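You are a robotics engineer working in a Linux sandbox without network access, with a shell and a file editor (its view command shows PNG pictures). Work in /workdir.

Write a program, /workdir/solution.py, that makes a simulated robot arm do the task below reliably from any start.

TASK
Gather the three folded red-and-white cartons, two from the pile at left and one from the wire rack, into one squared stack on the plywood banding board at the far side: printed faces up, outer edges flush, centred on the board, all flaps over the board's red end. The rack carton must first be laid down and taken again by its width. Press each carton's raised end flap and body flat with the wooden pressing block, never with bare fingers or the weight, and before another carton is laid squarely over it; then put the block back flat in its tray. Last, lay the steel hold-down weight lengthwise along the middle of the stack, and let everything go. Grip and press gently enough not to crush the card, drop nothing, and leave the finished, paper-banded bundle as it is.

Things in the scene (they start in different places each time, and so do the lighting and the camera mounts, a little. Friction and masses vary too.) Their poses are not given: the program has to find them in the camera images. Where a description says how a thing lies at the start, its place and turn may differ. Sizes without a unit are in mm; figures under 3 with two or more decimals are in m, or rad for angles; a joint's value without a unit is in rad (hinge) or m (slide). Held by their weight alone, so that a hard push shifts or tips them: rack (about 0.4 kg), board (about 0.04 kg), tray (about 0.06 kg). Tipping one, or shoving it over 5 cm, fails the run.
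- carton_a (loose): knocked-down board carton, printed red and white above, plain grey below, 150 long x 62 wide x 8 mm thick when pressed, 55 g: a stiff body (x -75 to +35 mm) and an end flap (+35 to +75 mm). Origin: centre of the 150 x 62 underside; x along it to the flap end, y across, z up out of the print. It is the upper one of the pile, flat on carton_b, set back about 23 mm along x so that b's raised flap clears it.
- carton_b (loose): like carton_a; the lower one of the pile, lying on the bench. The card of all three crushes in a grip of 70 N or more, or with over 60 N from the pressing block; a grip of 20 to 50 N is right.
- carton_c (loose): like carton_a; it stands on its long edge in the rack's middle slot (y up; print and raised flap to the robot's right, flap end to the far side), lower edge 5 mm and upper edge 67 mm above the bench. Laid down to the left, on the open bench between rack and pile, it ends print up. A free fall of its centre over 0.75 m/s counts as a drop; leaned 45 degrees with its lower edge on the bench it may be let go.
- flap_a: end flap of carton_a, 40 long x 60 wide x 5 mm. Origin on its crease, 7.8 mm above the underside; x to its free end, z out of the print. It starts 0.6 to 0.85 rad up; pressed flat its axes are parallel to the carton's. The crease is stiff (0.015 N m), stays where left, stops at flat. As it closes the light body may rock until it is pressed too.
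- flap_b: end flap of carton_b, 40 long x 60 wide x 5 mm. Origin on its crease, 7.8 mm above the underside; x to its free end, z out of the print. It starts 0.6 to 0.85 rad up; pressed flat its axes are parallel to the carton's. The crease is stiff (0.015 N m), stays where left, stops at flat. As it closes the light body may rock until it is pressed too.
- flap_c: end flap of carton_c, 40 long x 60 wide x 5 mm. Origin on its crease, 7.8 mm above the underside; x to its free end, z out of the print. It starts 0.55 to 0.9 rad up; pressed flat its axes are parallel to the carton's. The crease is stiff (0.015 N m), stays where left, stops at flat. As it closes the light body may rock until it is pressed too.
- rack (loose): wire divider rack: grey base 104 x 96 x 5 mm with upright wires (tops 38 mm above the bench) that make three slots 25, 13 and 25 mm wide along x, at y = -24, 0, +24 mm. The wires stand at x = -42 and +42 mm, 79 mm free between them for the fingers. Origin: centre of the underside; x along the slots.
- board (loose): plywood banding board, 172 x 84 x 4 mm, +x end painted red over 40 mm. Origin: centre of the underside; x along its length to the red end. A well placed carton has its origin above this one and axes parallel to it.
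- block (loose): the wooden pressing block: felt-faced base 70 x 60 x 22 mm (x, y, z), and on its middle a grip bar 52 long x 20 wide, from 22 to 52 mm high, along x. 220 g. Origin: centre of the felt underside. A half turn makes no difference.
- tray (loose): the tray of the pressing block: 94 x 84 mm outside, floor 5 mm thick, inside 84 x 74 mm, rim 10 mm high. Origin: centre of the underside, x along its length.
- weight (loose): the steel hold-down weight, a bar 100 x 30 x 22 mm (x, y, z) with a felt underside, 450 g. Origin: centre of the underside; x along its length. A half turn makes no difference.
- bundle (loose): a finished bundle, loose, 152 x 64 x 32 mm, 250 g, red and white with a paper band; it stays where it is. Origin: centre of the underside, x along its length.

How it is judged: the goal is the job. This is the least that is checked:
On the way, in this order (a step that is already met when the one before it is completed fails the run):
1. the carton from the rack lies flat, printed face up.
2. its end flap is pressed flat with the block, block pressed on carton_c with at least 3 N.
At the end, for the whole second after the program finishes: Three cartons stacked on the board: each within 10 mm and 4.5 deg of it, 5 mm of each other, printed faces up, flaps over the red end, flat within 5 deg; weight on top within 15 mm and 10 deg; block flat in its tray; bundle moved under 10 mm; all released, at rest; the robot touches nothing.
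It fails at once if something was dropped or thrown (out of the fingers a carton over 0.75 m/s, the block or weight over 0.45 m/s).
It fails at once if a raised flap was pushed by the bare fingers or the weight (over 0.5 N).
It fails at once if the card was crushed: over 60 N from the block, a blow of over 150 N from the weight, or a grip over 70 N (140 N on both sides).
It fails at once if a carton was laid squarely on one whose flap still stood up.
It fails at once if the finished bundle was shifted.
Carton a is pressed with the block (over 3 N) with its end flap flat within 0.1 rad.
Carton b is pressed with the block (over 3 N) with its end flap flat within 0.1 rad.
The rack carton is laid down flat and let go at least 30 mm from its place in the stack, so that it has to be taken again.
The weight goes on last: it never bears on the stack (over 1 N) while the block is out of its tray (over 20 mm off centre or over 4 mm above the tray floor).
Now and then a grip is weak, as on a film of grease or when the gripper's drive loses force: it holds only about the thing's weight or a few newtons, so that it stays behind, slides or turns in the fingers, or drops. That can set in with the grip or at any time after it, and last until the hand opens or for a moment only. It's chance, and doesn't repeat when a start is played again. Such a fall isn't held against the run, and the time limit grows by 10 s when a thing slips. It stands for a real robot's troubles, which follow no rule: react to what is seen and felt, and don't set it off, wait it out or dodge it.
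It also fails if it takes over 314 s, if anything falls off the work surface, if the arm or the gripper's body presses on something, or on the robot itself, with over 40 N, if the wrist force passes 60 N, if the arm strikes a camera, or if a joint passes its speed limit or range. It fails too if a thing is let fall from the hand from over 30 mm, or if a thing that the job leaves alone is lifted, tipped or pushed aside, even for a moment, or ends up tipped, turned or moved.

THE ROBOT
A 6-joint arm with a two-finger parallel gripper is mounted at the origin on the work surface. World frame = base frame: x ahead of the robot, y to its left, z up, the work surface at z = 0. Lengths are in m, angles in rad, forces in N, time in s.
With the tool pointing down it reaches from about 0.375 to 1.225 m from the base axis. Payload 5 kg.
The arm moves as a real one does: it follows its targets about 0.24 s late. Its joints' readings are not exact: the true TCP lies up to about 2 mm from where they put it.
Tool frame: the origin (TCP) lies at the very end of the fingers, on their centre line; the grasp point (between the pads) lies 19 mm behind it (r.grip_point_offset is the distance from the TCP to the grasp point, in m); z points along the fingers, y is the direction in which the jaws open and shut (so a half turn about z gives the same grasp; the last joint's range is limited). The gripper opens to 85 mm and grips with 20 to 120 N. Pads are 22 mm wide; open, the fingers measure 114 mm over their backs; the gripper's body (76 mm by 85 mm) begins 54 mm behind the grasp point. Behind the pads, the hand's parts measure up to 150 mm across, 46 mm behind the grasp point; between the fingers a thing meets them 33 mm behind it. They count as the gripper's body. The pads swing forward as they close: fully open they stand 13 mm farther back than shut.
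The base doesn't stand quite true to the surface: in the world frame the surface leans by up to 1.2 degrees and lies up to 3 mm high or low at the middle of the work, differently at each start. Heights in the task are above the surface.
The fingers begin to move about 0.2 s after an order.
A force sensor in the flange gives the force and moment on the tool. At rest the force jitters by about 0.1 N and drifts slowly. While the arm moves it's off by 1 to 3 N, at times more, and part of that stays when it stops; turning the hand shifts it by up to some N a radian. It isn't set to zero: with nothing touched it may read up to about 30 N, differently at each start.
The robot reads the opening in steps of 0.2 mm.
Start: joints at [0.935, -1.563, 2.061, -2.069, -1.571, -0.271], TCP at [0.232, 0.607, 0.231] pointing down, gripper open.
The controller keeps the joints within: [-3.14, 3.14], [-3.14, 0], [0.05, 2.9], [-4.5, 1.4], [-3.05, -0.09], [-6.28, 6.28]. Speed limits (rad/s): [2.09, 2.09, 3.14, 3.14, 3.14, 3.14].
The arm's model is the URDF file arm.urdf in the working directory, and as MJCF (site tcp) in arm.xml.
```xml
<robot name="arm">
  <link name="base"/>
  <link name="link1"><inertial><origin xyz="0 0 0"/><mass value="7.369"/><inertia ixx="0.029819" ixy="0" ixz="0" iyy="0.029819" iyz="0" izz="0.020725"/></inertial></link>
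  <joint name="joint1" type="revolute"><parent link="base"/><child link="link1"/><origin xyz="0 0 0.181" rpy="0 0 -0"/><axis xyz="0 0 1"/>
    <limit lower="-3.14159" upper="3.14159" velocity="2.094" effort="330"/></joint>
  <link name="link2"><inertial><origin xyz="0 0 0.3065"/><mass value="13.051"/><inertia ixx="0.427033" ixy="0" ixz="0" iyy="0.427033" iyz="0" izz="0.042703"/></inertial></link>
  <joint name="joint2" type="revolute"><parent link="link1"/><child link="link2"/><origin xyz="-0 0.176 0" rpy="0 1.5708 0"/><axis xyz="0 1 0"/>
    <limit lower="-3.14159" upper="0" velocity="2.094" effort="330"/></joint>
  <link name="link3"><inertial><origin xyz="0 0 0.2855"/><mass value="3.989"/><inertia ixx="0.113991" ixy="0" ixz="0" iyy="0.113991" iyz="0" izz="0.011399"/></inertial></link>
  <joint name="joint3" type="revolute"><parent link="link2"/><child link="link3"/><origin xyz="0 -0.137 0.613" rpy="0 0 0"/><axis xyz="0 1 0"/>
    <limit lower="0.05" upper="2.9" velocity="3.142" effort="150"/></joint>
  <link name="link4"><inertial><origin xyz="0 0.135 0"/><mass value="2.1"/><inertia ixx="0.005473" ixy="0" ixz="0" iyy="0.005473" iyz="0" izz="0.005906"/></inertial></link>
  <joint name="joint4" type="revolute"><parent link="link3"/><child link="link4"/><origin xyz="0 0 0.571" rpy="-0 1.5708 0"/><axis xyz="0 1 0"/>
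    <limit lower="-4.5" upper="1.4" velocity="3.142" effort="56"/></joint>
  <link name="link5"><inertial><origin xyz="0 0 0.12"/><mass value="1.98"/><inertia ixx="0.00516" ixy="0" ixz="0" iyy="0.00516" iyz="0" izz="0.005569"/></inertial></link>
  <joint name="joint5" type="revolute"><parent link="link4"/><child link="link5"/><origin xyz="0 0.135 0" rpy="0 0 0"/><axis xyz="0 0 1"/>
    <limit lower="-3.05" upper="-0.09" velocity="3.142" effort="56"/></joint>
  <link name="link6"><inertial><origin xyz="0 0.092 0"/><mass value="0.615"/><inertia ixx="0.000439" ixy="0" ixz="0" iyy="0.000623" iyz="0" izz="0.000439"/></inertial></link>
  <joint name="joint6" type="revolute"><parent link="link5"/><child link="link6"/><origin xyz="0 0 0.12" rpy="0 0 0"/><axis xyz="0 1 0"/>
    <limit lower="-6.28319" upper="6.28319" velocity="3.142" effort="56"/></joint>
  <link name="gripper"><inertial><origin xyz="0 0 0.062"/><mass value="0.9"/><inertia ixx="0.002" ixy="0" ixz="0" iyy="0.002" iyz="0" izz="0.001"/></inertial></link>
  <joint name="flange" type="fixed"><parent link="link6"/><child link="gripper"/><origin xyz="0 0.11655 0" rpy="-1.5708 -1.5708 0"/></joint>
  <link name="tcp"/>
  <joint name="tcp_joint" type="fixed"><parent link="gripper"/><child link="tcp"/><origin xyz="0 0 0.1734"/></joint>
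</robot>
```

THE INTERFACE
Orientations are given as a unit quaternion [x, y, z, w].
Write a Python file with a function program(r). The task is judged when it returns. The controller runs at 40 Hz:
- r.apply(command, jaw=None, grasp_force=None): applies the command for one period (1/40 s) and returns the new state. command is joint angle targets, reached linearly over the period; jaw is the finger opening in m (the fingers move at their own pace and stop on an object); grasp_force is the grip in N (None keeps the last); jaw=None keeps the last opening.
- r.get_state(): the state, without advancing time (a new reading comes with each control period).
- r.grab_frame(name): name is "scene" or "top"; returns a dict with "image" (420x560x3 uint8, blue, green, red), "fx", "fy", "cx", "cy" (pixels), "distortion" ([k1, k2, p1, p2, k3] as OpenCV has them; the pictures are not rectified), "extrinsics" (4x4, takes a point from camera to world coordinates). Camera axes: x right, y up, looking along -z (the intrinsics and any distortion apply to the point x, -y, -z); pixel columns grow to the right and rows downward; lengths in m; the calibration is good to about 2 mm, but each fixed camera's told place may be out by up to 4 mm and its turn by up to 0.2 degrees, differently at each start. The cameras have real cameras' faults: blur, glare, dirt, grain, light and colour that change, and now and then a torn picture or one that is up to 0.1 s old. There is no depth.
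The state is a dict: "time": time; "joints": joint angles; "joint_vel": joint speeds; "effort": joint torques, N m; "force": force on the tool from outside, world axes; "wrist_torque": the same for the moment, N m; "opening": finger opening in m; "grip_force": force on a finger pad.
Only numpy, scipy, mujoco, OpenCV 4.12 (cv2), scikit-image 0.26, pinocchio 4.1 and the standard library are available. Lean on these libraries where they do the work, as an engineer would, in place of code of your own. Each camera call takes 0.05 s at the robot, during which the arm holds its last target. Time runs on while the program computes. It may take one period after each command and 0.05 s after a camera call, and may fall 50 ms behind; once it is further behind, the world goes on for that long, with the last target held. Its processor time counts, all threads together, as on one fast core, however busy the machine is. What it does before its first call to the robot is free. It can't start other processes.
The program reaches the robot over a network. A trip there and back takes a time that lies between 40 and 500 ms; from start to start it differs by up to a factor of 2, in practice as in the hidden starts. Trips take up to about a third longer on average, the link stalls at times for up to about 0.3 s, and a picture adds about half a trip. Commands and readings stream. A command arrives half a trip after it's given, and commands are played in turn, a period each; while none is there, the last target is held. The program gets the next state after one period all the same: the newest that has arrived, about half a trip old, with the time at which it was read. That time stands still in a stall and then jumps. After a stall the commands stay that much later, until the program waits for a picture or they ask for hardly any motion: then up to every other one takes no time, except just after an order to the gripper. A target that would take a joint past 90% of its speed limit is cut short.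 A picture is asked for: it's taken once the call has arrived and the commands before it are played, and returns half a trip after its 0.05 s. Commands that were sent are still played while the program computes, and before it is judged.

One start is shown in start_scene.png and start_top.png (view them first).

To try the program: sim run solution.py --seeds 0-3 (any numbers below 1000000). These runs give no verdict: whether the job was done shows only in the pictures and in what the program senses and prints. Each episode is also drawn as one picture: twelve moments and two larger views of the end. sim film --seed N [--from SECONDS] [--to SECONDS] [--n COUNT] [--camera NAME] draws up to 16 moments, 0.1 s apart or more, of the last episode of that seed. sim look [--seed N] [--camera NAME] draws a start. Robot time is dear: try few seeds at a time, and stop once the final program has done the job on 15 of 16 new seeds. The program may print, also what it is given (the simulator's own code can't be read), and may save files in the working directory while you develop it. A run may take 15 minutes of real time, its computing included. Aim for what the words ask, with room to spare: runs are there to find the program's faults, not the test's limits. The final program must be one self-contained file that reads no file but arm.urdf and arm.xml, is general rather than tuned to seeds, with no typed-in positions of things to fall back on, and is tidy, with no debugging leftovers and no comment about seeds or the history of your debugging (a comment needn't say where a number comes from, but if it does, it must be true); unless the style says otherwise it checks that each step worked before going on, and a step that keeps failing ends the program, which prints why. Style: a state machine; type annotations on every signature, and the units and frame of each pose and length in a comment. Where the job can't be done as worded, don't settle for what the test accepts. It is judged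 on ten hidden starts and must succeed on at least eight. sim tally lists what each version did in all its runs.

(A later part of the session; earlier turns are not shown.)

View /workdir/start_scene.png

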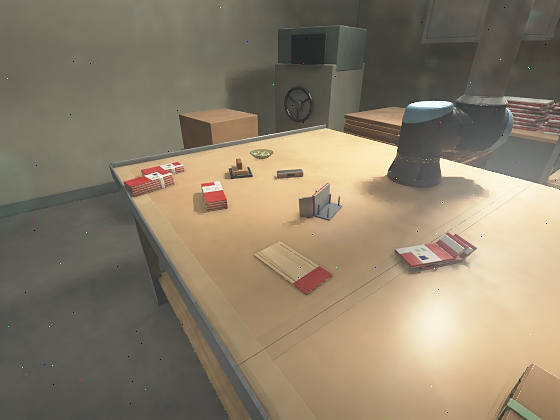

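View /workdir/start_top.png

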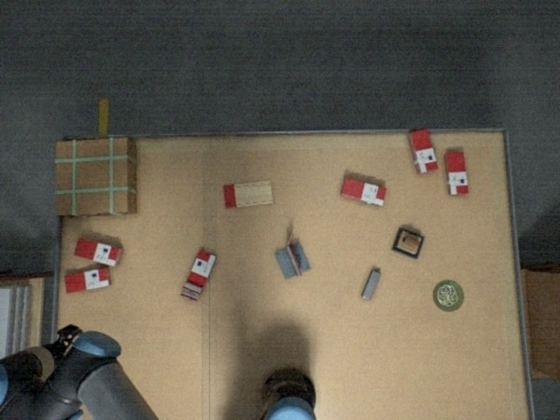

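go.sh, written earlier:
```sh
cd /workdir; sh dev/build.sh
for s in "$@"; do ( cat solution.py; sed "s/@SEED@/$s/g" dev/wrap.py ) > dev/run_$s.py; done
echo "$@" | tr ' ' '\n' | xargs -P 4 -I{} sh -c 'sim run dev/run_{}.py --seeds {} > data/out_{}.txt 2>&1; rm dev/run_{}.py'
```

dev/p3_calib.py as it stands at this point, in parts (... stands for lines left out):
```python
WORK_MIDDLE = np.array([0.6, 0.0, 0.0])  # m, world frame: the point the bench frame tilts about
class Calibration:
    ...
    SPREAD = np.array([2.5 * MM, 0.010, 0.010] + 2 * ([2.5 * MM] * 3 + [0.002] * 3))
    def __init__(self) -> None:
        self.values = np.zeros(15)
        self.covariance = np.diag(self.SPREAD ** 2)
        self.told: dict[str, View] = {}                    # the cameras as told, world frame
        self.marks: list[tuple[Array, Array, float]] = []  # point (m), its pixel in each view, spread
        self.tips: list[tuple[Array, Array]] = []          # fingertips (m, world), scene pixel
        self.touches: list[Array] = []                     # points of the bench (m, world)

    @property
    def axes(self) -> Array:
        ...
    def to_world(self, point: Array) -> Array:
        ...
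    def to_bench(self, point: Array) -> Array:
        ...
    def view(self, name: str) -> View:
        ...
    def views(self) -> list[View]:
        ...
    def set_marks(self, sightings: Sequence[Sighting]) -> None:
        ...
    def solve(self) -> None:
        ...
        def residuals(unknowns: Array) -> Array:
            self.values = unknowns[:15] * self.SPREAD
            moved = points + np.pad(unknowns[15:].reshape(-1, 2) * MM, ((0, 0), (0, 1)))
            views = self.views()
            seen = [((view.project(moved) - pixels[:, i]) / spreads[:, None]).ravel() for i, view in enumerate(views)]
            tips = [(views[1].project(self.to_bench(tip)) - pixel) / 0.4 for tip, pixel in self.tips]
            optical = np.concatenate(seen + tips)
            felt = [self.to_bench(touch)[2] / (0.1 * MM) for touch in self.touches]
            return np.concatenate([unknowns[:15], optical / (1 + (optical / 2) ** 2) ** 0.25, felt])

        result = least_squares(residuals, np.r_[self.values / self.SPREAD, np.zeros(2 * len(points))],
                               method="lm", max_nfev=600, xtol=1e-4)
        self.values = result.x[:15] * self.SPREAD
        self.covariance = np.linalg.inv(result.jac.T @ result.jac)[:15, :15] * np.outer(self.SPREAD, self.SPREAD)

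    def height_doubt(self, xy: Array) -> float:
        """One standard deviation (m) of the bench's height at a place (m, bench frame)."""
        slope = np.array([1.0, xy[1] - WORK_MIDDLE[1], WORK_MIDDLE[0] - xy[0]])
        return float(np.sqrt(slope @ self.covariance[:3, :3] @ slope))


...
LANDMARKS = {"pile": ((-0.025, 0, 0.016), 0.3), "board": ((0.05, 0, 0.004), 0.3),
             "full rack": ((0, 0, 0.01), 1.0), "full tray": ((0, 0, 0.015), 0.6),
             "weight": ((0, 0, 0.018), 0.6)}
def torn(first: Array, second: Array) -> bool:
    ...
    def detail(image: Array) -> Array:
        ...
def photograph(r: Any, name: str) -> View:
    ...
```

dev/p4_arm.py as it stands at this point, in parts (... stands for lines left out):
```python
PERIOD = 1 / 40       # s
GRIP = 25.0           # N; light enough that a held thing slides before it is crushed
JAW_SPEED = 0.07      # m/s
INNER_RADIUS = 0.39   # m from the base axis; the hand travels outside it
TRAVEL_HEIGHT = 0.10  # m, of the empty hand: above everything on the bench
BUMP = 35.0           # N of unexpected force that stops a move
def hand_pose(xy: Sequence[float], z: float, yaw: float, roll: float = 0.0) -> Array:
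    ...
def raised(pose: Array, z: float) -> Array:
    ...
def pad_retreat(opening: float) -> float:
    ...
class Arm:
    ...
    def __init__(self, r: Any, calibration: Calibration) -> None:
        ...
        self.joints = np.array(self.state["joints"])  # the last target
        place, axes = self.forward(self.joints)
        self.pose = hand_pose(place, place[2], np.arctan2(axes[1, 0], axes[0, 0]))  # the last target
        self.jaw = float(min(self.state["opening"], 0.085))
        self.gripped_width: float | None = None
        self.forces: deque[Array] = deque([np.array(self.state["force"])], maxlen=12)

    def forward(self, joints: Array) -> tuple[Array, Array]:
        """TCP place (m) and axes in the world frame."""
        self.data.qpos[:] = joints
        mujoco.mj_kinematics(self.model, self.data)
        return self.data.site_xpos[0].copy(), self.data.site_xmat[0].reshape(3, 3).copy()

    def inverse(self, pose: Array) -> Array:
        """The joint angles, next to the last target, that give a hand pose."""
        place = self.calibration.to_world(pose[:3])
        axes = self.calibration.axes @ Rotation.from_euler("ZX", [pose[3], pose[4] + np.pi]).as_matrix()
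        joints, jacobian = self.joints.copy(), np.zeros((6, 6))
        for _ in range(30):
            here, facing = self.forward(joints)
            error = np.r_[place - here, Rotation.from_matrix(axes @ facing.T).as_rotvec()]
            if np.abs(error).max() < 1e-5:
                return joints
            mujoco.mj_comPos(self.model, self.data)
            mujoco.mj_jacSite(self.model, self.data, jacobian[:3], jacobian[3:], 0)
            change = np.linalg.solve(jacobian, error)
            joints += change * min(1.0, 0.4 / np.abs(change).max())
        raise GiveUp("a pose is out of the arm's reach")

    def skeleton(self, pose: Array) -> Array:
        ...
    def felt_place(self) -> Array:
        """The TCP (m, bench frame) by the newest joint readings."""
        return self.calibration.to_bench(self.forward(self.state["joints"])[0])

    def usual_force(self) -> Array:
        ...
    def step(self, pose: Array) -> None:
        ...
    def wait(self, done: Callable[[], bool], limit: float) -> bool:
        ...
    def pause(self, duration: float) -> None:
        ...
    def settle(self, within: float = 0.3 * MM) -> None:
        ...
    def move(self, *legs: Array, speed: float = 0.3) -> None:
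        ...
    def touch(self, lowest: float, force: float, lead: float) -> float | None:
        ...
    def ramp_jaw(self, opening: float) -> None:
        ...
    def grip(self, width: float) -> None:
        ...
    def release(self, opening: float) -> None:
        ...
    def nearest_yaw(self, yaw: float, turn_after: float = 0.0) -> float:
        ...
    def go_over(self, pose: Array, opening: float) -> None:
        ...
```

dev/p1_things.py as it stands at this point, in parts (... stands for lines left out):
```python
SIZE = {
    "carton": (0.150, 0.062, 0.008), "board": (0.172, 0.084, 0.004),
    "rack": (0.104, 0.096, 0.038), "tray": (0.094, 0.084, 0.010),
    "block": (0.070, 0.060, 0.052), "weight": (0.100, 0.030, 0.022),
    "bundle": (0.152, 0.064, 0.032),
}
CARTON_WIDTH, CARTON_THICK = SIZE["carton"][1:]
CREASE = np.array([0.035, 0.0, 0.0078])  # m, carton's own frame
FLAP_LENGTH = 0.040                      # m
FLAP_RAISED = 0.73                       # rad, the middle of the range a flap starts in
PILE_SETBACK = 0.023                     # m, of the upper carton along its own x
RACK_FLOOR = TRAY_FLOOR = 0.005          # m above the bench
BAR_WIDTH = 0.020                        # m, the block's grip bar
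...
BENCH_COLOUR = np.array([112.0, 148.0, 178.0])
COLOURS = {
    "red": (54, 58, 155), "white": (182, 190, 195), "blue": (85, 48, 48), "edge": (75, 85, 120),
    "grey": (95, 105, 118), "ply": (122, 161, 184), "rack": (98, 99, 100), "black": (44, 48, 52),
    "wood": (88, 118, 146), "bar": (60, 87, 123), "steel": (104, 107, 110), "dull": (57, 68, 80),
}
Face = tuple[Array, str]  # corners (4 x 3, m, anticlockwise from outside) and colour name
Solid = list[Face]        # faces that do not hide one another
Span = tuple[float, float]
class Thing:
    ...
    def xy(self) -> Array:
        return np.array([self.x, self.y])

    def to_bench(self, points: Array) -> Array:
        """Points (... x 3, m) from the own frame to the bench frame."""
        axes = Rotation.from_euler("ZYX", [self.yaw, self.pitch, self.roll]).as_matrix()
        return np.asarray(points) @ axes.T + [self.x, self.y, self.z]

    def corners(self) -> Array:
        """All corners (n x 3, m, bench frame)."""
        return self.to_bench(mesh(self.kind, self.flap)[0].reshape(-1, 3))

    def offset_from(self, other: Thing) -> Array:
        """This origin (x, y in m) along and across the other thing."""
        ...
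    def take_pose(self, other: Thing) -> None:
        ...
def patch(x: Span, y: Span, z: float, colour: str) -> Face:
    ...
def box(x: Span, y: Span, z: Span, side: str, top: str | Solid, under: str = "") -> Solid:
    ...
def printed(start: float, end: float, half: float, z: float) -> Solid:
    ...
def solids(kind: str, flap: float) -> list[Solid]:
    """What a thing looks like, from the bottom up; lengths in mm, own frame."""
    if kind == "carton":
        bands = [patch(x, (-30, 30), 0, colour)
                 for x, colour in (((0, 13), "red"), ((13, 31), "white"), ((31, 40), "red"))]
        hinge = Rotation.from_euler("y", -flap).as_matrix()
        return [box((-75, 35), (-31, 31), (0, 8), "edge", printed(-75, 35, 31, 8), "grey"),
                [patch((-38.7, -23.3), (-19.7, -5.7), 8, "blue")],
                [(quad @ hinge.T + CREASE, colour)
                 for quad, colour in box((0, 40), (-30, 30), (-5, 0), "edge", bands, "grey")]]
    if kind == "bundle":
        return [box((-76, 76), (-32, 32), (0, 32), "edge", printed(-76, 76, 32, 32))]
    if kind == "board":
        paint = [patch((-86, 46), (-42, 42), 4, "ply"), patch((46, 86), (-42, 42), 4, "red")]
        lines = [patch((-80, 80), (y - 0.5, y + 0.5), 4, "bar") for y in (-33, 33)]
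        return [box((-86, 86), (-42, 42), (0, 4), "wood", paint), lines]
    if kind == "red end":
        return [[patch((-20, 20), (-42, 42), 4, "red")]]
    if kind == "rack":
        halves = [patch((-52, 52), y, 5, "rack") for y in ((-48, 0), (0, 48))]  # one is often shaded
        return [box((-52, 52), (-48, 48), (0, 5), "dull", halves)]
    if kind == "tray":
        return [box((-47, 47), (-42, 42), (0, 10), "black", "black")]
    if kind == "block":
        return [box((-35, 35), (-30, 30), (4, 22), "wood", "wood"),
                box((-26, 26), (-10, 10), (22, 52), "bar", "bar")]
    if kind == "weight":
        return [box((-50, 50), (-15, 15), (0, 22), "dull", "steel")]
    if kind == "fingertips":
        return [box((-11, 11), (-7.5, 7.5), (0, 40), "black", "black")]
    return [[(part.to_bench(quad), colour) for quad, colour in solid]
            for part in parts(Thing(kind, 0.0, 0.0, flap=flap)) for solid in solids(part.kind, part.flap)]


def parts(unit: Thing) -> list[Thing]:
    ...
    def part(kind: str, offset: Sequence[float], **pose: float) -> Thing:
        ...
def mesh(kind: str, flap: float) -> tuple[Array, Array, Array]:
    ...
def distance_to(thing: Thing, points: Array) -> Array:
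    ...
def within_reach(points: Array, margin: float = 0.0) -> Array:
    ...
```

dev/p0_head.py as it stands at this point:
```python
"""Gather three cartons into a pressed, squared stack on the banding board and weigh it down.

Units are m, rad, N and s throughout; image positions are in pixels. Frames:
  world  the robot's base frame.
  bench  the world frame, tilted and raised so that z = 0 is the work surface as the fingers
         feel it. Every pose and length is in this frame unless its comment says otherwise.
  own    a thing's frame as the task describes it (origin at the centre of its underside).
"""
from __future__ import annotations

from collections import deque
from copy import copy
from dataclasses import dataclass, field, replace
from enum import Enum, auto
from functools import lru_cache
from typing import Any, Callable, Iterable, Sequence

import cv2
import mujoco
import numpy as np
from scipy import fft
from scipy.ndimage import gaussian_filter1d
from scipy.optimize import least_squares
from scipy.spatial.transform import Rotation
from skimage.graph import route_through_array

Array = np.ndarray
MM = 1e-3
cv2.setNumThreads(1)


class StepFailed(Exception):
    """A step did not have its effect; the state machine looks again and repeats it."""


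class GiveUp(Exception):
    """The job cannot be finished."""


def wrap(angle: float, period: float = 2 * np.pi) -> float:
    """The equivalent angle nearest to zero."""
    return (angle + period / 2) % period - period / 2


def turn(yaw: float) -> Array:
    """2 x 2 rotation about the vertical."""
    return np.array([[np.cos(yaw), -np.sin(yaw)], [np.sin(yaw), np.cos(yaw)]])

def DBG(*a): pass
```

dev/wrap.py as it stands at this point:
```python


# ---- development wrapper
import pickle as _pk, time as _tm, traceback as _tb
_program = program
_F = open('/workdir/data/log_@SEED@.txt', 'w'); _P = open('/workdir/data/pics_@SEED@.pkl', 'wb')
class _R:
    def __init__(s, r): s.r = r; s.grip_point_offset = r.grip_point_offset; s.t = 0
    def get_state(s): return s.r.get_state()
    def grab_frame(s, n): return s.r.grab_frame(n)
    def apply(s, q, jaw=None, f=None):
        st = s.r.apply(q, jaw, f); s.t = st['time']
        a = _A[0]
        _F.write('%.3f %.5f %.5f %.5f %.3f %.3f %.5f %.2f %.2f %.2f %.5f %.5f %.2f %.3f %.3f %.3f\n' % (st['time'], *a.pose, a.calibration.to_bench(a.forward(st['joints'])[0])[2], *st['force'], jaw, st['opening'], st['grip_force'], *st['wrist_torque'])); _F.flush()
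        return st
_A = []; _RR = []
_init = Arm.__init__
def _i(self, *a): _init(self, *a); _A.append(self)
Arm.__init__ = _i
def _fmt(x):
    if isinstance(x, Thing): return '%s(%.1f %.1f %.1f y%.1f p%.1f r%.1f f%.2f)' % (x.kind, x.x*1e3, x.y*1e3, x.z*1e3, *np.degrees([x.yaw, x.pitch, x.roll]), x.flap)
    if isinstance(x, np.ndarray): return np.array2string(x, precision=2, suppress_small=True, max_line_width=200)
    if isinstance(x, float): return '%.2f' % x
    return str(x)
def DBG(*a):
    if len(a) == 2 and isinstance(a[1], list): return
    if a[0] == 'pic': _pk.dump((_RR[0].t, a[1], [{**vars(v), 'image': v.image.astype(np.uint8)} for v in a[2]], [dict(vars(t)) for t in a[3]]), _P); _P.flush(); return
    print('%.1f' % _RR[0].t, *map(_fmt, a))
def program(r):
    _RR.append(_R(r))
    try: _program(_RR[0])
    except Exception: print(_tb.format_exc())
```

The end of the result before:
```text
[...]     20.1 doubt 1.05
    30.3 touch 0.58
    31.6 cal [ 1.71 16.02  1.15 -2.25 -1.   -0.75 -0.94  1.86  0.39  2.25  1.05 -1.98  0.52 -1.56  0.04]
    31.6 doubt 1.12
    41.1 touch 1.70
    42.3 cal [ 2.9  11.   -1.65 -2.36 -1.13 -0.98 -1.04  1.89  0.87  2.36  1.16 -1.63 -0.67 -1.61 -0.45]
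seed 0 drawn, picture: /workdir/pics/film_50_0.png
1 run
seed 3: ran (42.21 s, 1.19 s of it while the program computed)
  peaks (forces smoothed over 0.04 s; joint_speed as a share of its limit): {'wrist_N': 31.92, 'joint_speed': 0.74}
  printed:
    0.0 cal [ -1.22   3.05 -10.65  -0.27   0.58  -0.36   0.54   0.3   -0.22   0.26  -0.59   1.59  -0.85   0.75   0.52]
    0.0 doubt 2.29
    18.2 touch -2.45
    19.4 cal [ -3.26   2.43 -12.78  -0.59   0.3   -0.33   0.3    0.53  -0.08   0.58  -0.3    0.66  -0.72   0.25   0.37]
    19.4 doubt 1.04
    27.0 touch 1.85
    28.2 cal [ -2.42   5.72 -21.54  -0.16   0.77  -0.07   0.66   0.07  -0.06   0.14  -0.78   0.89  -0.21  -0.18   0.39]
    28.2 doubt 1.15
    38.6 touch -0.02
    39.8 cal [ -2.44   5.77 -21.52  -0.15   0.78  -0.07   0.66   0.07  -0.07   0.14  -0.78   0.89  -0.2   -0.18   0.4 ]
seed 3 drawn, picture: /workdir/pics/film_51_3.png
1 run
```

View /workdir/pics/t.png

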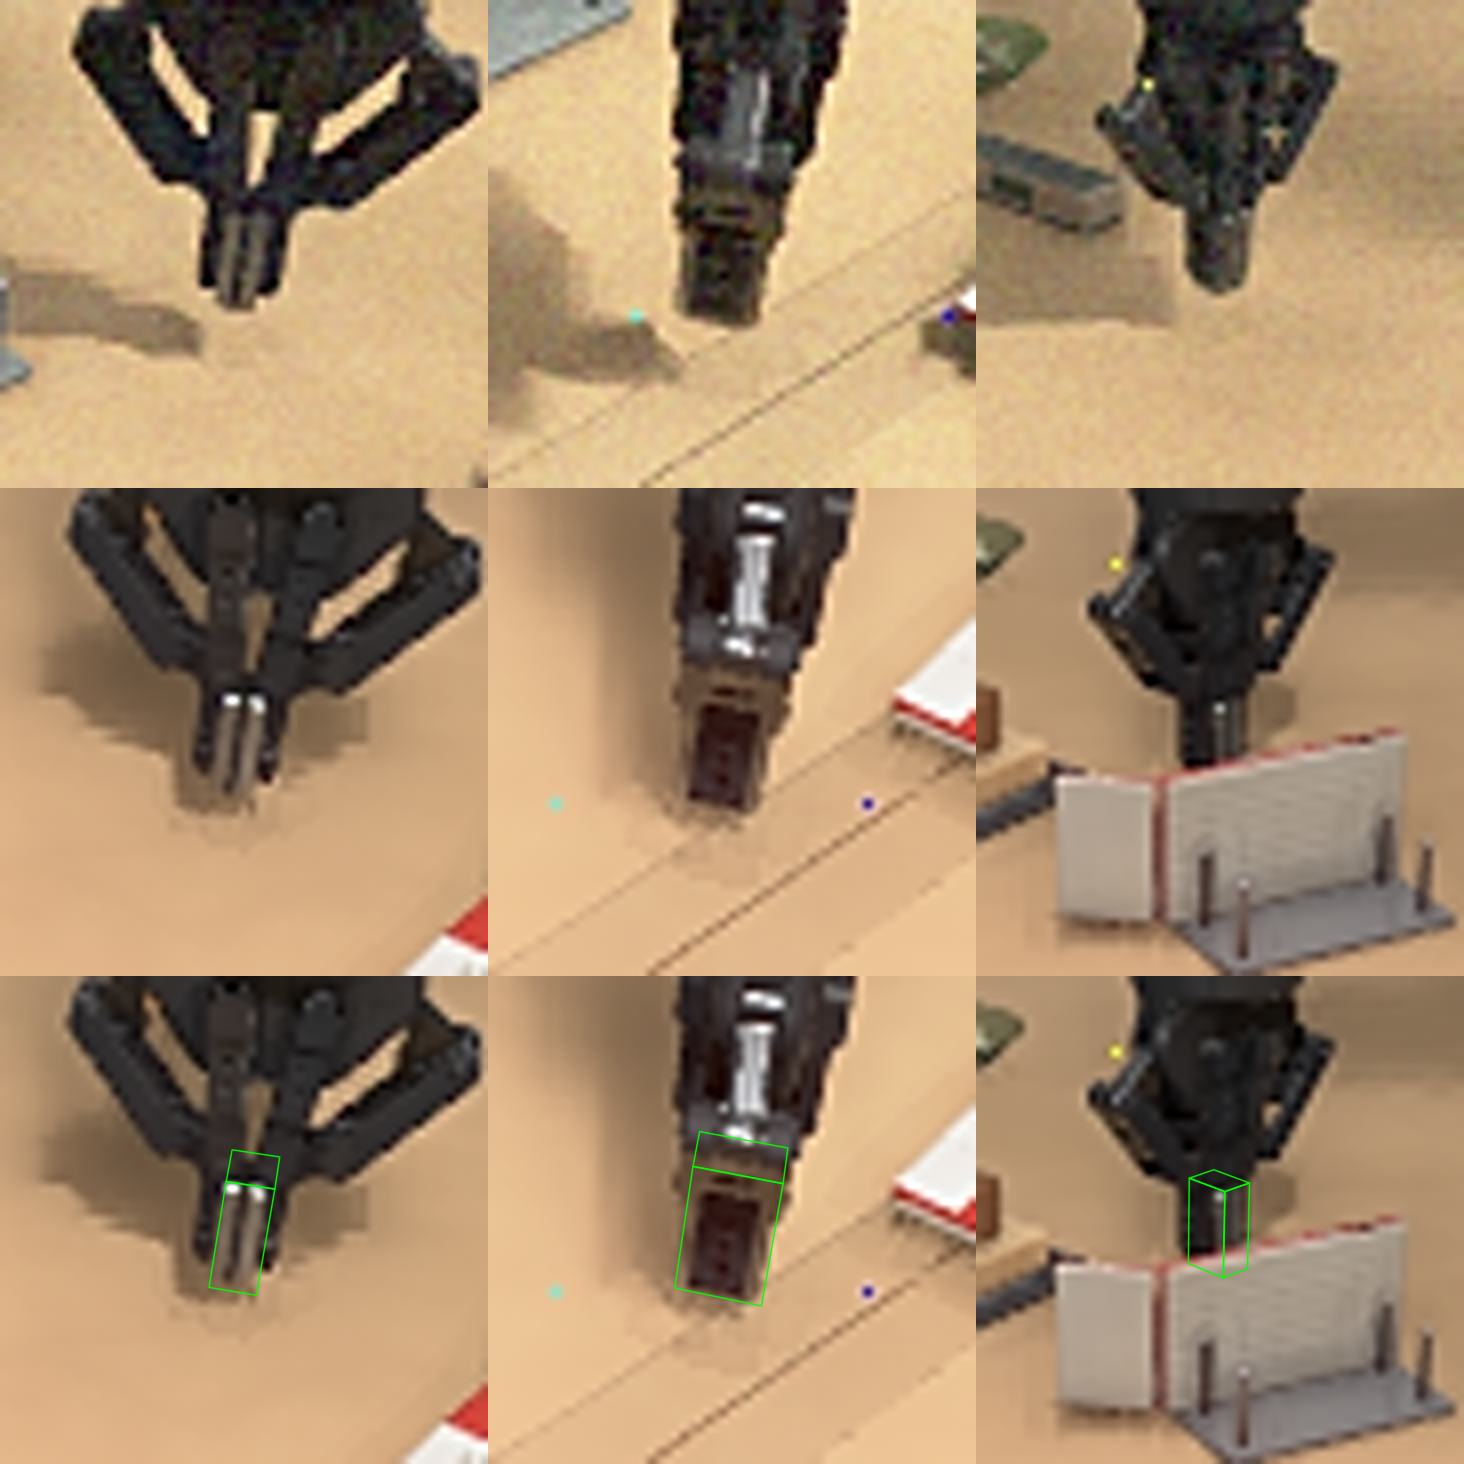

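```bash
cd /workdir/dev; python - <<'E'
s=open('p3_calib.py').read()
s=s.replace('''        self.tips: list[tuple[Array, Array]] = []          # fingertips (m, world), scene pixel
''','')
s=s.replace('''            views = self.views()
            seen = [((view.project(moved) - pixels[:, i]) / spreads[:, None]).ravel() for i, view in enumerate(views)]
            tips = [(views[1].project(self.to_bench(tip)) - pixel) / 0.4 for tip, pixel in self.tips]
            optical = np.concatenate(seen + tips)
''','''            drawn = np.stack([view.project(moved) for view in self.views()], axis=1)
            optical = ((drawn - pixels) / spreads[:, None, None]).ravel()
''')
s=s.replace('''of the bench (m, world)
''','''of the bench (m, world)
        self.hand_shift = np.zeros(3)                      # m, where the arm finds what is seen at 0
        self.shift_covariance = (2.5 * MM) ** 2 * np.eye(2)
''')
s=s.replace('''    def height_doubt''','''    def learn_shift(self, picked_yaw: float, target: Thing, landed: Thing) -> None:
        """Kalman update of the hand's shift from where a carton was seen to land.

        The fingers centre a carton across its width, so a shift shows across the target directly,
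        and along it only as far as the carton was turned on the way."""
        along, across = turn(target.yaw).T
        slopes = np.array([turn(picked_yaw)[:, 0] - along, -across])
        miss = landed.offset_from(target)
        spread = slopes @ self.shift_covariance @ slopes.T + (0.7 * MM) ** 2 * np.eye(2)
        if miss @ np.linalg.solve(spread, miss) < 12:  # more than that is a slip, not a shift
            gain = self.shift_covariance @ slopes.T @ np.linalg.inv(spread)
            self.hand_shift[:2] += gain @ miss
            self.shift_covariance += (0.4 * MM) ** 2 * np.eye(2) - gain @ slopes @ self.shift_covariance

    def height_doubt''')
open('p3_calib.py','w').write(s)
s=open('p4_arm.py').read()
s=s.replace("self.calibration.to_world(pose[:3])","self.calibration.to_world(pose[:3] + self.calibration.hand_shift)").replace('self.forward(self.state["joints"])[0])','self.forward(self.state["joints"])[0]) - self.calibration.hand_shift')
s=s.replace('''    def forward(self''','''    def rebase(self) -> None:
        """Express the last target afresh, after the calibration has changed."""
        place = self.calibration.to_bench(self.forward(self.joints)[0]) - self.calibration.hand_shift
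        self.pose = np.r_[place, self.pose[3:]]

    def forward(self''')
open('p4_arm.py','w').write(s)
s=open('p1_things.py').read()
s=s.replace('''    if kind == "fingertips":
        return [box((-11, 11), (-7.5, 7.5), (0, 40), "black", "black")]
''','')
s=s.replace('''    def corners(self)''','''    @property
    def top(self) -> float:
        """Height (m) of the highest point."""
        return self.z + SIZE["rack"][2] if self.kind == "rack" else float(self.corners()[:, 2].max())

    def corners(self)''')
open('p1_things.py','w').write(s)
E
cat > p5_job.py <<'E'

# ---------------------------------------------------------------------------------- planning

def clear_of(things: Iterable[Thing], points: Array, margin: Callable[[Thing], float]) -> Array:
    """Which points (... x 2, m, bench frame) keep a margin (m) from every thing."""
    return np.all([distance_to(thing, points) > margin(thing) for thing in things], axis=0)


def touch_spot(things: Sequence[Thing], wish: Array) -> Array:
    """The place (m, bench frame) nearest to a wish at which the shut fingers can reach the bench."""
    points = MAP_XY[within_reach(MAP_XY, 0.04) & clear_of(things, MAP_XY, lambda thing: 0.03 + thing.top)]
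    return points[np.linalg.norm(points - wish, axis=1).argmin()]


def lay_down_spot(things: Sequence[Thing], wish: Array) -> Array:
    """A place (m, bench frame) near a wish for the lower edge of a carton that is leaned to +y.

    It leaves room for the carton, for the leaning hand, and for the fingers that take it again."""
    points = MAP_XY[::2, ::2][within_reach(MAP_XY[::2, ::2], 0.05)]
    room = np.full(len(points), 0.04)
    for thing in things:
        for dx, dy in [(dx, dy) for dx in (-0.07, 0.0, 0.08) for dy in (-0.02, 0.03, 0.09)]:
            room = np.minimum(room, distance_to(thing, points + [dx, dy]))
        if thing.top > 0.02:
            for dx in (-0.04, 0.0, 0.04):
                room = np.minimum(room, distance_to(thing, points + [dx, 0.15]))
    return points[(room - 0.1 * np.linalg.norm(points - wish, axis=1)).argmax()]


def route(obstacles: Sequence[Thing], start: Array, goal: Array, radius: float) -> tuple[Array, float]:
    """A path (n x 2, m, bench frame) for a load of a radius (m) that keeps to the open bench where
    it can, and the height (m) of the highest thing that it passes."""
    points = MAP_XY[::2, ::2]
    cost = np.where(within_reach(points, 0.02), 1.0, 40.0)
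    for thing in obstacles:
        worth = 30 if thing.kind in ("bundle", "rack") else 6
        cost += worth * np.clip(1 - distance_to(thing, points) / (radius + 0.03), 0, 1)
    ends = [tuple(np.clip(np.round((p - MAP_LOW) / (2 * CELL)), 0, np.array(cost.shape) - 1).astype(int))
            for p in (start, goal)]
    cells, _ = route_through_array(cost, *ends)
    path = np.vstack([np.tile(start, (16, 1)), points[tuple(np.transpose(cells))][1:-1], np.tile(goal, (16, 1))])
    path = gaussian_filter1d(path, 4, axis=0, mode="nearest")
    path[[0, -1]] = start, goal
    return path, max([t.top for t in obstacles if distance_to(t, path).min() < radius + 0.01], default=0.0)


def hides(view: View, skeleton: Array, thing: Thing) -> bool:
    """Whether the arm, given as points (m, bench frame), comes into the line of sight of a thing."""
    rays, ray = skeleton - view.place, thing.to_bench([0, 0, 0]) - view.place
    ranges, distance = np.linalg.norm(rays, axis=1), np.linalg.norm(ray)
    angles = np.arccos(np.clip(rays @ ray / (ranges * distance), -1, 1))
    return bool(np.any(angles < 0.075 / ranges + 0.10 / distance))


# --------------------------------------------------------------------------------------- job

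@dataclass(frozen=True)
class Handle:
    """How a kind of thing is held; lengths in m, own frame."""
    tips: tuple[float, float, float]  # the point midway between the fingertips
    width: float
    opening: float                    # of the fingers before and after
    radius: float                     # of the thing about the fingers


HANDLES = {"carton": Handle((-0.005, 0.0, 0.0025), CARTON_WIDTH, 0.080, 0.085),
           "block": Handle((0.0, 0.0, 0.031), BAR_WIDTH, 0.042, 0.050),
           "weight": Handle((0.0, 0.0, 0.007), SIZE["weight"][1], 0.052, 0.055)}
EDGE_GRIP = (-0.010, 0.013, CARTON_THICK / 2)  # m, own frame: the fingertips on a standing carton
LEAN = np.radians(45)
TOUCH_LEAD = 0.6 * MM
PRESS_FORCE = 7.0       # N
SQUARE = 2.2 * MM       # a carton whose ends are farther than this from their places is laid again
STILL_SQUARE = 4 * MM   # ... unless it has been laid three times and is within this
MOST_TRIES = 4


class State(Enum):
    SURVEY = auto()
    GAUGE = auto()
    LOOK = auto()
    LAY_DOWN = auto()
    STACK = auto()
    TAKE_BLOCK = auto()
    PRESS = auto()
    RETURN_BLOCK = auto()
    WEIGH_DOWN = auto()
    LET_GO = auto()
    DONE = auto()


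def misplacement(thing: Thing, target: Thing) -> float:
    """How far (m) the worse end of a thing is from its place; a half turn counts for cartons only."""
    twist = wrap(thing.yaw - target.yaw, 2 * np.pi if thing.kind == "carton" else np.pi)
    along, across = np.abs(thing.offset_from(target))
    return float(np.hypot(along, across + abs(twist) * SIZE[thing.kind][0] / 2))


class Job:
    """The state machine. Each state does one step; the next follows from what has been seen."""

    def __init__(self, r: Any) -> None:
        self.r = r
        self.calibration = Calibration()
        self.arm = Arm(r, self.calibration)
        self.sightings: list[Sighting] = []
        self.things: list[Thing] = []          # every thing on the bench, at its believed pose
        self.stack: list[Thing] = []           # the cartons on the board, the lowest first
        self.pressed: set[Thing] = set()
        self.unseen: list[Thing] = []          # things handled since they were last seen
        self.held: Thing | None = None
        self.held_depth = 0.0                  # m, from the held thing's underside up to the TCP
        self.held_turn = 0.0                   # rad, the hand's yaw less the held thing's
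        self.stray: Thing | None = None        # a thing whose handling went wrong
        self.placing: tuple[Thing, float, Thing] | None = None  # carton, yaw when picked, target
        self.tries: Counter[tuple[State, Thing | None]] = Counter()

    def run(self) -> None:
        steps: dict[State, Callable[..., None]] = {
            State.SURVEY: self.survey, State.GAUGE: self.gauge, State.LOOK: self.look,
            State.LAY_DOWN: self.lay_down, State.STACK: self.put_on_stack,
            State.TAKE_BLOCK: self.take_block, State.PRESS: self.press,
            State.RETURN_BLOCK: self.return_block, State.WEIGH_DOWN: self.weigh_down,
            State.LET_GO: self.let_go}
        failures: Counter[State] = Counter()
        state, subject = self.next_step()
        while state is not State.DONE:
            self.tries[state, subject] += 1
            if state not in (State.LOOK, State.LET_GO) and self.tries[state, subject] > MOST_TRIES + 2:
                raise GiveUp(f"{state.name} keeps missing its aim")
            DBG(state.name, subject)
            try:
                steps[state](subject) if subject else steps[state]()
                failures[state] = 0
            except StepFailed as failure:
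                print(f"{state.name}: {failure}")
                failures[state] += 1
                if failures[state] >= MOST_TRIES:
                    raise GiveUp(f"{state.name} failed {MOST_TRIES} times in a row: {failure}") from failure
                if self.held:
                    self.stray = self.held
            state, subject = self.next_step()

    def next_step(self) -> tuple[State, Thing | None]:
        if not self.sightings:
            return State.SURVEY, None
        if not self.things:
            return State.GAUGE, None
        if self.held and self.stray:
            return State.LET_GO, None
        if self.unseen and not self.held:
            return State.LOOK, None
        if self.rack_carton.roll > np.pi / 4:
            return State.LAY_DOWN, self.rack_carton
        if not self.stack:
            return State.STACK, self.upper
        unpressed = [c for c in (self.rack_carton, self.lower, self.upper) if c not in self.pressed]
        if self.held:
            return (State.PRESS, unpressed[0]) if unpressed else (State.RETURN_BLOCK, None)
        if unpressed or not self.block_in_tray():
            return State.TAKE_BLOCK, None
        if (State.WEIGH_DOWN, None) not in self.tries:
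            last = self.stack[-1]
            limit = SQUARE if self.tries[State.STACK, last] < 3 else STILL_SQUARE
            if misplacement(last, self.place_in_stack(len(self.stack) - 1)) > limit:
                return State.STACK, last
        for carton in (self.lower, self.rack_carton):
            if carton not in self.stack:
                return State.STACK, carton
        if misplacement(self.weight, replace(self.stack[0], kind="weight")) > 8 * MM:
            return State.WEIGH_DOWN, None
        return State.DONE, None

    # -- what is known

    def others(self, *left_out: Thing) -> list[Thing]:
        return [thing for thing in self.things if thing not in left_out]

    def place_in_stack(self, level: int) -> Thing:
        """The lowest carton goes on the board's middle, the others flush with the lowest."""
        base = self.stack[0] if level else self.board
        return Thing("carton", base.x, base.y, SIZE["board"][2] + level * CARTON_THICK, base.yaw)

    def block_in_tray(self) -> bool:
        return misplacement(self.block, self.tray) < 8 * MM and self.block.z < TRAY_FLOOR + 2 * MM

    # -- seeing

    def take_pictures(self) -> list[View]:
        self.calibration.told = {name: photograph(self.r, name) for name in ("top", "scene")}
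        return self.calibration.views()

    def survey(self) -> None:
        self.sightings = survey(self.take_pictures())
        self.calibration.set_marks(self.sightings)
        self.calibration.solve()
        self.arm.rebase()

    def gauge(self) -> None:
        """Feel for the bench at three places, then fix the things' poses with both cameras."""
        arm, calibration = self.arm, self.calibration
        rough = [pair[0] for pair in self.sightings]
        at = {thing.kind: thing.xy for thing in rough}
        wishes = [0.8 * at["pile"] + 0.2 * at["full rack"], at["board"] + [0.03, 0],
                  (at["full rack"] + at["full tray"]) / 2 - [0.1, 0]]
        for wish in wishes[len(calibration.touches):]:
            spot = touch_spot(rough, wish)
            doubt = 3.5 * calibration.height_doubt(spot) + 1 * MM
            arm.go_over(hand_pose(spot, doubt, arm.pose[3]), 0.0)
            height = arm.touch(-2 * doubt, 3.0, TOUCH_LEAD)
            DBG('touch', spot * 1e3, doubt * 1e3, height and height * 1e3)
            if height is None:
                raise StepFailed("the bench was not felt")
            calibration.touches.append(calibration.to_world(np.r_[spot, height]))
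            arm.move(raised(arm.pose, height + 10 * MM))
            calibration.solve()
            arm.rebase()
        arm.move(raised(arm.pose, TRAVEL_HEIGHT))
        self.fix_poses()

    def fix_poses(self) -> None:
        """Match the cameras again on the felt bench, and fit each thing in both at once."""
        calibration = self.calibration
        views = calibration.views()
        units = [pair[0] for pair in self.sightings]
        for unit in units:
            fit(views[:1], {unit: PLANAR}, units, (0.6,))
        for unit in units:
            if unit.kind in LANDMARKS:
                rivals = [replace(unit), replace(unit)]
                slide(views[1], rivals[1], 4)
                free = PLANAR + (("flap",) if unit.kind in ("pile", "full rack") else ())
                rest = [other for other in units if other is not unit]
                unit.take_pose(max(rivals, key=lambda rival: fit(views, {rival: free}, rest, (1.2, 0.6))))
        found = {unit.kind: unit for unit in units}
        self.board, self.weight = found["board"], found["weight"]
        self.lower, self.upper = parts(found["pile"])
        self.rack, self.rack_carton = parts(found["full rack"])
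        self.tray, self.block = parts(found["full tray"])
        self.things = [self.board, self.weight, self.lower, self.upper, self.rack, self.rack_carton,
                       self.tray, self.block] + [unit for unit in units if unit.kind == "bundle"]
        DBG('units', *[u for u in units if u.kind != 'bundle'])
        fit(views, {self.upper: PLANAR + ("flap",), self.lower: PLANAR}, self.things, (0.6,))
        fit(views, {self.block: PLANAR, self.tray: PLANAR}, self.things, (0.6,))
        DBG('parts', self.upper, self.lower, self.block, self.tray, self.rack_carton)
        DBG('cal', calibration.values * 1e3)
        DBG('pic', 'start', views, self.things[:8])

    def stand_aside(self, things: Sequence[Thing]) -> None:
        """Take the arm to the nearest place from which it hides the things from neither camera."""
        arm, views = self.arm, self.calibration.views()
        spots = [turn(bearing) @ [radius, 0] for bearing in np.arange(-1.1, 1.25, 0.1) for radius in (0.42, 0.6)]
        spots.sort(key=lambda spot: np.linalg.norm(spot - arm.pose[:2]))
        best, fewest = arm.pose, np.inf
        for spot in spots:
            pose = hand_pose(spot, 0.14, arm.pose[3])
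            if spot[0] > 0.45 and spot[1] > 0.3:  # the scene camera's corner
                continue
            skeleton = self.calibration.to_bench(arm.skeleton(pose))
            hidden = sum(hides(view, skeleton, thing) for view in views for thing in things)
            if hidden < fewest:
                best, fewest = pose, hidden
            if not hidden:
                break
        arm.move(raised(arm.pose, max(arm.pose[2], TRAVEL_HEIGHT)), best)
        arm.pause(0.2)

    def look(self) -> None:
        """See where the things that were handled have come to lie."""
        self.stand_aside(self.unseen)
        views = self.take_pictures()
        for thing in self.unseen:
            self.locate(views, thing)
        DBG('pic', 'look', views, self.unseen)
        self.unseen, self.stray = [], None
        for carton in list(self.pressed):
            if carton.flap > 0.15:
                self.pressed.remove(carton)
        if self.stack and np.linalg.norm(self.stack[-1].xy - self.board.xy) > 0.02:
            self.stack.pop()
        if self.placing:
            carton, picked_yaw, target = self.placing
            self.calibration.learn_shift(picked_yaw, target, carton)
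            DBG('miss', carton.offset_from(target) * 1e3, np.degrees(wrap(carton.yaw - target.yaw)), 'shift', self.calibration.hand_shift * 1e3)
            self.arm.rebase()
            self.placing = None

    def locate(self, views: Sequence[View], thing: Thing) -> None:
        """Update a thing's pose, searching around its believed pose if it is not there."""
        others = self.others(thing)
        free = PLANAR + (("flap",) if thing.kind == "carton" else ())
        best = replace(thing)
        score = fit(views, {best: free}, others)
        DBG('  located', best, score, [round(fit([v], {best: ()}, others, (0.6,)), 2) for v in views])
        if score < 0.75 or thing is self.stray or misplacement(best, thing) > 5 * MM:
            near = np.linalg.norm(MAP_XY - thing.xy, axis=-1) < (0.25 if thing is self.stray else 0.08)
            model = replace(thing, pitch=0.0, roll=0.0, z=0.0)
            for rival in [replace(model, yaw=thing.yaw), *search(views[0], model, near, 3)]:
                rival.z = self.support(rival, others)
                rival_score = fit(views, {rival: free}, others)
                DBG('  rival', rival, rival_score, preference(views, rival, best, others))
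                if rival_score > 0.5 and preference(views, rival, best, others) > 0.005:
                    best, score = rival, rival_score
        if score < 0.5:
            raise StepFailed(f"the {thing.kind} is not to be seen")
        thing.take_pose(best)

    def support(self, thing: Thing, others: Iterable[Thing]) -> float:
        """The height (m) of what lies under a thing's middle."""
        heights = [0.0]
        for other in others:
            if distance_to(other, thing.xy) == 0:
                in_tray = other.kind == "tray" and misplacement(thing, other) < 9 * MM
                heights.append(TRAY_FLOOR if in_tray else other.z + SIZE[other.kind][2])
        return max(heights)

    # -- handling

    def hand_at(self, place: Thing, lift: float = 0.0) -> Array:
        """The hand pose that has the held thing `lift` (m) above a place."""
        yaw = place.yaw + self.held_turn
        period = 2 * np.pi if place.kind == "carton" else np.pi
        return hand_pose(place.to_bench(HANDLES[place.kind].tips), place.z + self.held_depth + lift,
                         self.arm.pose[3] + wrap(yaw - self.arm.pose[3], period))

    def pick(self, thing: Thing, goal_yaw: float) -> None:
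        """Grip a thing from above; it is to be turned to `goal_yaw` (rad)."""
        arm, handle = self.arm, HANDLES[thing.kind]
        period = 2 * np.pi if thing.kind == "carton" else np.pi
        yaw = arm.nearest_yaw(thing.yaw, wrap(goal_yaw - thing.yaw, period))
        tips = thing.to_bench(handle.tips)
        pose = hand_pose(tips, tips[2] - pad_retreat(handle.width), yaw)
        self.take_charge(thing)
        self.held_depth, self.held_turn = pose[2] - thing.z, yaw - thing.yaw
        arm.go_over(pose, handle.opening)
        arm.grip(handle.width)

    def take_charge(self, thing: Thing) -> None:
        self.held = thing
        self.mark_unseen(thing)

    def mark_unseen(self, *things: Thing) -> None:
        self.unseen += [thing for thing in things if thing not in self.unseen]

    def carry(self, goal: Array, approach: Array | None = None) -> None:
        """Take the held thing to a hand pose, low and by way of the open bench."""
        arm, thing = self.arm, self.held
        path, highest = route(self.others(thing), arm.pose[:2], goal[:2], HANDLES[thing.kind].radius)
        height = max(highest + 12 * MM + self.held_depth, goal[2] + 8 * MM, arm.pose[2] + 8 * MM)
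        along = np.r_[0, np.cumsum(np.linalg.norm(np.diff(path, axis=0), axis=1) + 1e-9)]
        yaws = arm.pose[3] + (goal[3] - arm.pose[3]) * along / along[-1]
        arm.move(raised(arm.pose, height), speed=0.2)
        arm.move(np.array([hand_pose(xy, height, yaw) for xy, yaw in zip(path, yaws)]), speed=0.17)
        arm.move(goal, speed=0.08)

    def set_down(self, place: Thing) -> None:
        """Carry the held thing to a place, lower it until it is felt to rest, and let it go."""
        arm, thing = self.arm, self.held
        self.carry(self.hand_at(place, 1.5 * MM))
        height = arm.touch(arm.pose[2] - 4.5 * MM, 3.0, TOUCH_LEAD)
        DBG('  set down', height and (height - self.held_depth - place.z) * 1e3)
        if height is None:
            raise StepFailed(f"the {thing.kind} was not felt to come to rest")
        arm.release(HANDLES[thing.kind].opening)
        thing.take_pose(replace(place, flap=thing.flap))
        self.held = None

    def let_go(self) -> None:
        """After a failed step: lower whatever is still held, open the hand and draw it back."""
        arm, thing = self.arm, self.held
        if np.linalg.norm(arm.pose[:2] - thing.xy) > 0.02:
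            thing.x, thing.y = arm.felt_place()[:2]
            thing.yaw = wrap(arm.pose[3] - self.held_turn)
        if arm.gripped_width is not None:
            arm.touch(self.held_depth - 2 * MM, 3.0, 2 * TOUCH_LEAD)
        arm.release(max(arm.jaw, 0.03 if arm.jaw < 0.01 and thing.kind == "carton" else HANDLES[thing.kind].opening))
        self.held, self.placing = None, None
        arm.move(raised(arm.pose, TRAVEL_HEIGHT), speed=0.15)
        arm.move(hand_pose(arm.pose, TRAVEL_HEIGHT, arm.pose[3]))

    # -- the steps of the job

    def lay_down(self, carton: Thing) -> None:
        """Draw the standing carton out by its thickness, lean it on the bench and ease it down."""
        arm = self.arm
        wish = (self.rack.xy + self.lower.xy) / 2 - [0, CARTON_WIDTH / 2]
        spot = lay_down_spot(self.others(carton), wish)
        tips = carton.to_bench(EDGE_GRIP)
        self.take_charge(carton)
        self.held_turn = 0.0
        arm.go_over(hand_pose(tips, tips[2], wrap(carton.yaw)), 0.034)
        arm.grip(CARTON_THICK)

        # Leaning, the carton rests on the edge between its underside and its lower long side.
        length, half = EDGE_GRIP[1] + CARTON_WIDTH / 2, CARTON_THICK / 2
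        out = length * np.sin(LEAN) - half * np.cos(LEAN)
        up = length * np.cos(LEAN) + half * np.sin(LEAN)
        rest = hand_pose(spot + [EDGE_GRIP[0], out], up, 0.0, -LEAN)
        self.held_depth = up
        clear = max(thing.top for thing in (self.rack, self.upper)) + 10 * MM
        arm.move(raised(arm.pose, self.rack.top + 10 * MM + length), speed=0.08)
        arm.move(raised(rest, clear + length), speed=0.17)
        arm.move(raised(rest, up + 10 * MM), speed=0.1)
        if arm.touch(up + 1.5 * MM, 2.0, 2.5 * MM) is None:
            height = arm.touch(up - 4 * MM, 1.5, 0.5 * MM)
            DBG('  lean', height and (height - up) * 1e3)
            if height is None:
                raise StepFailed("the carton's edge was not felt to reach the bench")
        arm.release(0.022)
        arm.move(arm.pose + [0, 0.035, 0, 0, 0], speed=0.03)
        carton.take_pose(Thing("carton", spot[0], spot[1] + CARTON_WIDTH / 2, flap=carton.flap))
        self.held = None
        away = arm.pose + [0, 0.01, 0.06, 0, 0]
        arm.move(away, hand_pose(away, 0.13, 0.0))

    def put_on_stack(self, carton: Thing) -> None:
        """Lay a carton on top of the stack, or square up the one that is there."""
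        if carton in self.stack:
            self.stack.remove(carton)
        target = self.place_in_stack(len(self.stack))
        picked_yaw = carton.yaw
        if carton is self.upper and carton not in self.pressed:
            self.mark_unseen(self.lower)
        self.pick(carton, target.yaw)
        self.set_down(target)
        self.stack.append(carton)
        self.placing = carton, picked_yaw, target

    def take_block(self) -> None:
        self.pick(self.block, self.rack_carton.yaw)

    def press(self, carton: Thing) -> None:
        """Fold the flap down with the block, which follows the arc of its edge, then press the body."""
        def over(x: float, z: float) -> Array:
            """The hand pose with the block's felt at x, z (m) in the carton's own frame."""
            return self.hand_at(Thing("block", *carton.to_bench([x, 0, z]), yaw=carton.yaw))

        def bear_down(part: str) -> None:
            height = arm.touch(arm.pose[2] - 5 * MM, PRESS_FORCE, TOUCH_LEAD)
            DBG('  press', part, height and (height - self.held_depth - carton.z - CARTON_THICK) * 1e3)
            if height is None:
                raise StepFailed(f"the block did not bear on the {part}")
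            self.held_depth = height - carton.z - CARTON_THICK

        arm = self.arm
        self.mark_unseen(carton)
        arc = [over(CREASE[0] + FLAP_LENGTH * np.cos(angle) - 0.031, CREASE[2] + FLAP_LENGTH * np.sin(angle))
               for angle in np.linspace(1.1, 0.045, 12)]
        self.carry(arc[0])
        arm.move(np.array(arc), speed=0.03)
        bear_down("flap")
        carton.flap = 0.0
        arm.move(over(0.044, CARTON_THICK + 5 * MM), over(-0.036, CARTON_THICK + 5 * MM),
                 over(-0.036, CARTON_THICK + 1 * MM), speed=0.15)
        bear_down("body")
        self.pressed.add(carton)

    def return_block(self) -> None:
        self.set_down(Thing("block", self.tray.x, self.tray.y, TRAY_FLOOR, self.tray.yaw))

    def weigh_down(self) -> None:
        place = replace(self.place_in_stack(len(self.stack)), kind="weight")
        self.pick(self.weight, place.yaw)
        self.set_down(place)


def program(r: Any) -> None:
    try:
        Job(r).run()
        print("Done: the cartons are pressed, stacked and weighed down.")
    except GiveUp as reason:
        print(f"Stopped: {reason}")
E
sed -i 's/import deque/import Counter, deque/' p0_head.py
sed -i 's/^    if len(a) == 2 and isinstance(a\[1\], list): return/    if len(a) == 2 and isinstance(a[1], list) and isinstance(a[1][0], tuple): return/' wrap.py
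sh go.sh 3; cat ../data/out_3.txt
```

```text
seed 3: ran (192.49 s, 3.8 s of it while the program computed)
  peaks (forces smoothed over 0.04 s; joint_speed as a share of its limit): {'wrist_N': 33.34, 'joint_speed': 0.74}
  printed:
    0.0 SURVEY None
    0.0 GAUGE None
    19.2 touch [475. 165.] 8.88 -2.15
    28.2 touch [790.  60.] 7.04 2.61
    41.6 touch [ 360. -250.] 7.10 -1.76
    42.7 units pile(466.9 271.0 0.0 y-171.8 p0.0 r0.0 f0.84) full rack(454.6 -118.6 0.0 y-11.3 p0.0 r0.0 f0.79) full tray(498.0 -296.6 0.0 y102.0 p0.0 r0.0 f0.73) board(711.8 63.6 0.0 y83.8 p0.0 r0.0 f0.00) weight(504.3 -437.7 0.0 y12.5 p0.0 r0.0 f0.73)
    42.7 parts carton(467.0 271.1 8.0 y-172.1 p0.0 r0.0 f0.85) carton(442.7 267.4 0.0 y-170.9 p0.0 r0.0 f0.73) block(499.9 -292.5 5.0 y101.9 p0.0 r0.0 f0.00) tray(496.6 -298.4 0.0 y102.7 p0.0 r0.0 f0.00) carton(475.0 -118.6 36.0 y-11.3 p0.0 r90.0 f0.79)
    42.7 cal [ -2.42   5.54 -21.53  -0.17   0.76  -0.08   0.65   0.07  -0.05   0.15  -0.77   0.89  -0.24  -0.18   0.38]
    42.7 LAY_DOWN carton(475.0 -118.6 36.0 y-11.3 p0.0 r90.0 f0.79)
    54.2   lean 1.30
    57.7 LOOK None
    59.1   located carton(450.8 67.3 0.0 y-1.3 p0.0 r0.0 f0.34) 0.96 [0.96, 0.97]
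    59.1   rival carton(450.8 67.3 0.0 y-1.3 p0.0 r0.0 f0.34) 0.96 0.00
    59.1   rival carton(450.9 67.2 0.0 y-1.3 p0.0 r0.0 f0.36) 0.96 -0.00
    59.1   rival carton(409.3 67.8 0.0 y178.9 p0.0 r0.0 f1.41) 0.61 -1.10
    59.1   rival carton(489.6 66.7 0.0 y-182.1 p0.0 r0.0 f0.04) 0.37 -1.41
    59.1 STACK carton(467.0 271.1 8.0 y-172.1 p0.0 r0.0 f0.85)
    71.3   set down 0.26
    72.0 LOOK None
    74.2   located carton(443.1 268.0 0.0 y-170.9 p0.0 r0.0 f0.82) 0.97 [0.97, 0.97]
    74.2   located carton(714.5 64.3 4.0 y83.6 p0.0 r0.0 f0.61) 0.98 [0.97, 0.98]
    74.2 miss [ 0.96 -2.6 ] -0.17 shift [-2.23  1.26  0.  ]
    74.2 TAKE_BLOCK None
    80.0 PRESS carton(450.8 67.3 0.0 y-1.3 p0.0 r0.0 f0.34)
    88.0   press flap -0.09
    91.5   press body -0.00
    91.5 PRESS carton(443.1 268.0 0.0 y-170.9 p0.0 r0.0 f0.82)
    98.2   press flap 0.21
    101.5   press body 0.05
    101.5 PRESS carton(714.5 64.3 4.0 y83.6 p0.0 r0.0 f0.61)
    109.2   press flap -0.20
    112.5   press body 0.06
    112.5 RETURN_BLOCK None
    118.2   set down 0.18
    119.0 LOOK None
    120.9   located block(497.6 -297.2 5.0 y102.5 p0.0 r0.0 f0.00) 0.81 [0.7, 0.92]
    120.9   located carton(451.9 67.1 0.0 y-1.5 p0.0 r0.0 f-0.02) 0.97 [0.96, 0.99]
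    120.9   located carton(443.8 268.2 0.0 y-170.9 p0.0 r0.0 f0.02) 0.97 [0.97, 0.97]
    120.9   located carton(714.9 64.3 4.0 y84.0 p0.0 r0.0 f-0.03) 0.98 [0.97, 0.99]
    120.9 STACK carton(714.9 64.3 4.0 y84.0 p0.0 r0.0 f-0.03)
    129.7   set down 1.76
    130.5 LOOK None
    132.6   located carton(711.9 63.7 4.0 y83.8 p0.0 r0.0 f-0.03) 0.98 [0.97, 0.99]
    132.6 miss [ 0.16 -0.13] -0.01 shift [-2.3  1.3  0. ]
    132.6 STACK carton(443.8 268.2 0.0 y-170.9 p0.0 r0.0 f0.02)
    STACK: the thing slipped out of the fingers
    139.2 LET_GO None
    141.2 LOOK None
    142.7   located carton(443.4 269.7 0.0 y-171.4 p0.0 r0.0 f0.01) 0.97 [0.97, 0.97]
    142.7   rival carton(443.4 269.7 0.0 y-171.4 p0.0 r0.0 f0.01) 0.97 0.00
    142.7   rival carton(453.4 67.4 8.0 y-1.3 p0.0 r0.0 f-0.30) 0.84 -2.67
    142.7   rival carton(443.4 269.7 0.0 y-171.4 p0.0 r0.0 f0.01) 0.97 -0.00
    142.7   rival carton(502.4 57.8 8.0 y173.9 p0.0 r0.0 f-0.43) 0.53 -2.83
    142.7 STACK carton(443.4 269.7 0.0 y-171.4 p0.0 r0.0 f0.01)
    154.3   set down 0.23
    155.1 LOOK None
    157.1   located carton(712.0 64.0 12.0 y83.4 p0.0 r0.0 f-0.03) 0.98 [0.97, 0.99]
    157.1 miss [ 0.26 -0.06] -0.32 shift [-2.35  1.19  0.  ]
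    157.1 STACK carton(451.9 67.1 0.0 y-1.5 p0.0 r0.0 f-0.02)
    168.3   set down 0.49
    169.0 LOOK None
    171.0   located carton(712.0 64.5 20.0 y83.7 p0.0 r0.0 f-0.03) 0.98 [0.96, 0.99]
    171.0 miss [0.74 0.01] -0.10 shift [-2.21  0.88  0.  ]
    171.0 WEIGH_DOWN None
    186.0   set down -0.11
    186.8 LOOK None
    188.7   located weight(712.0 64.4 28.0 y83.0 p0.0 r0.0 f0.73) 0.86 [0.92, 0.8]
    Done: the cartons are pressed, stacked and weighed down.
seed 3 drawn, picture: /workdir/pics/film_52_3.png
1 run
```

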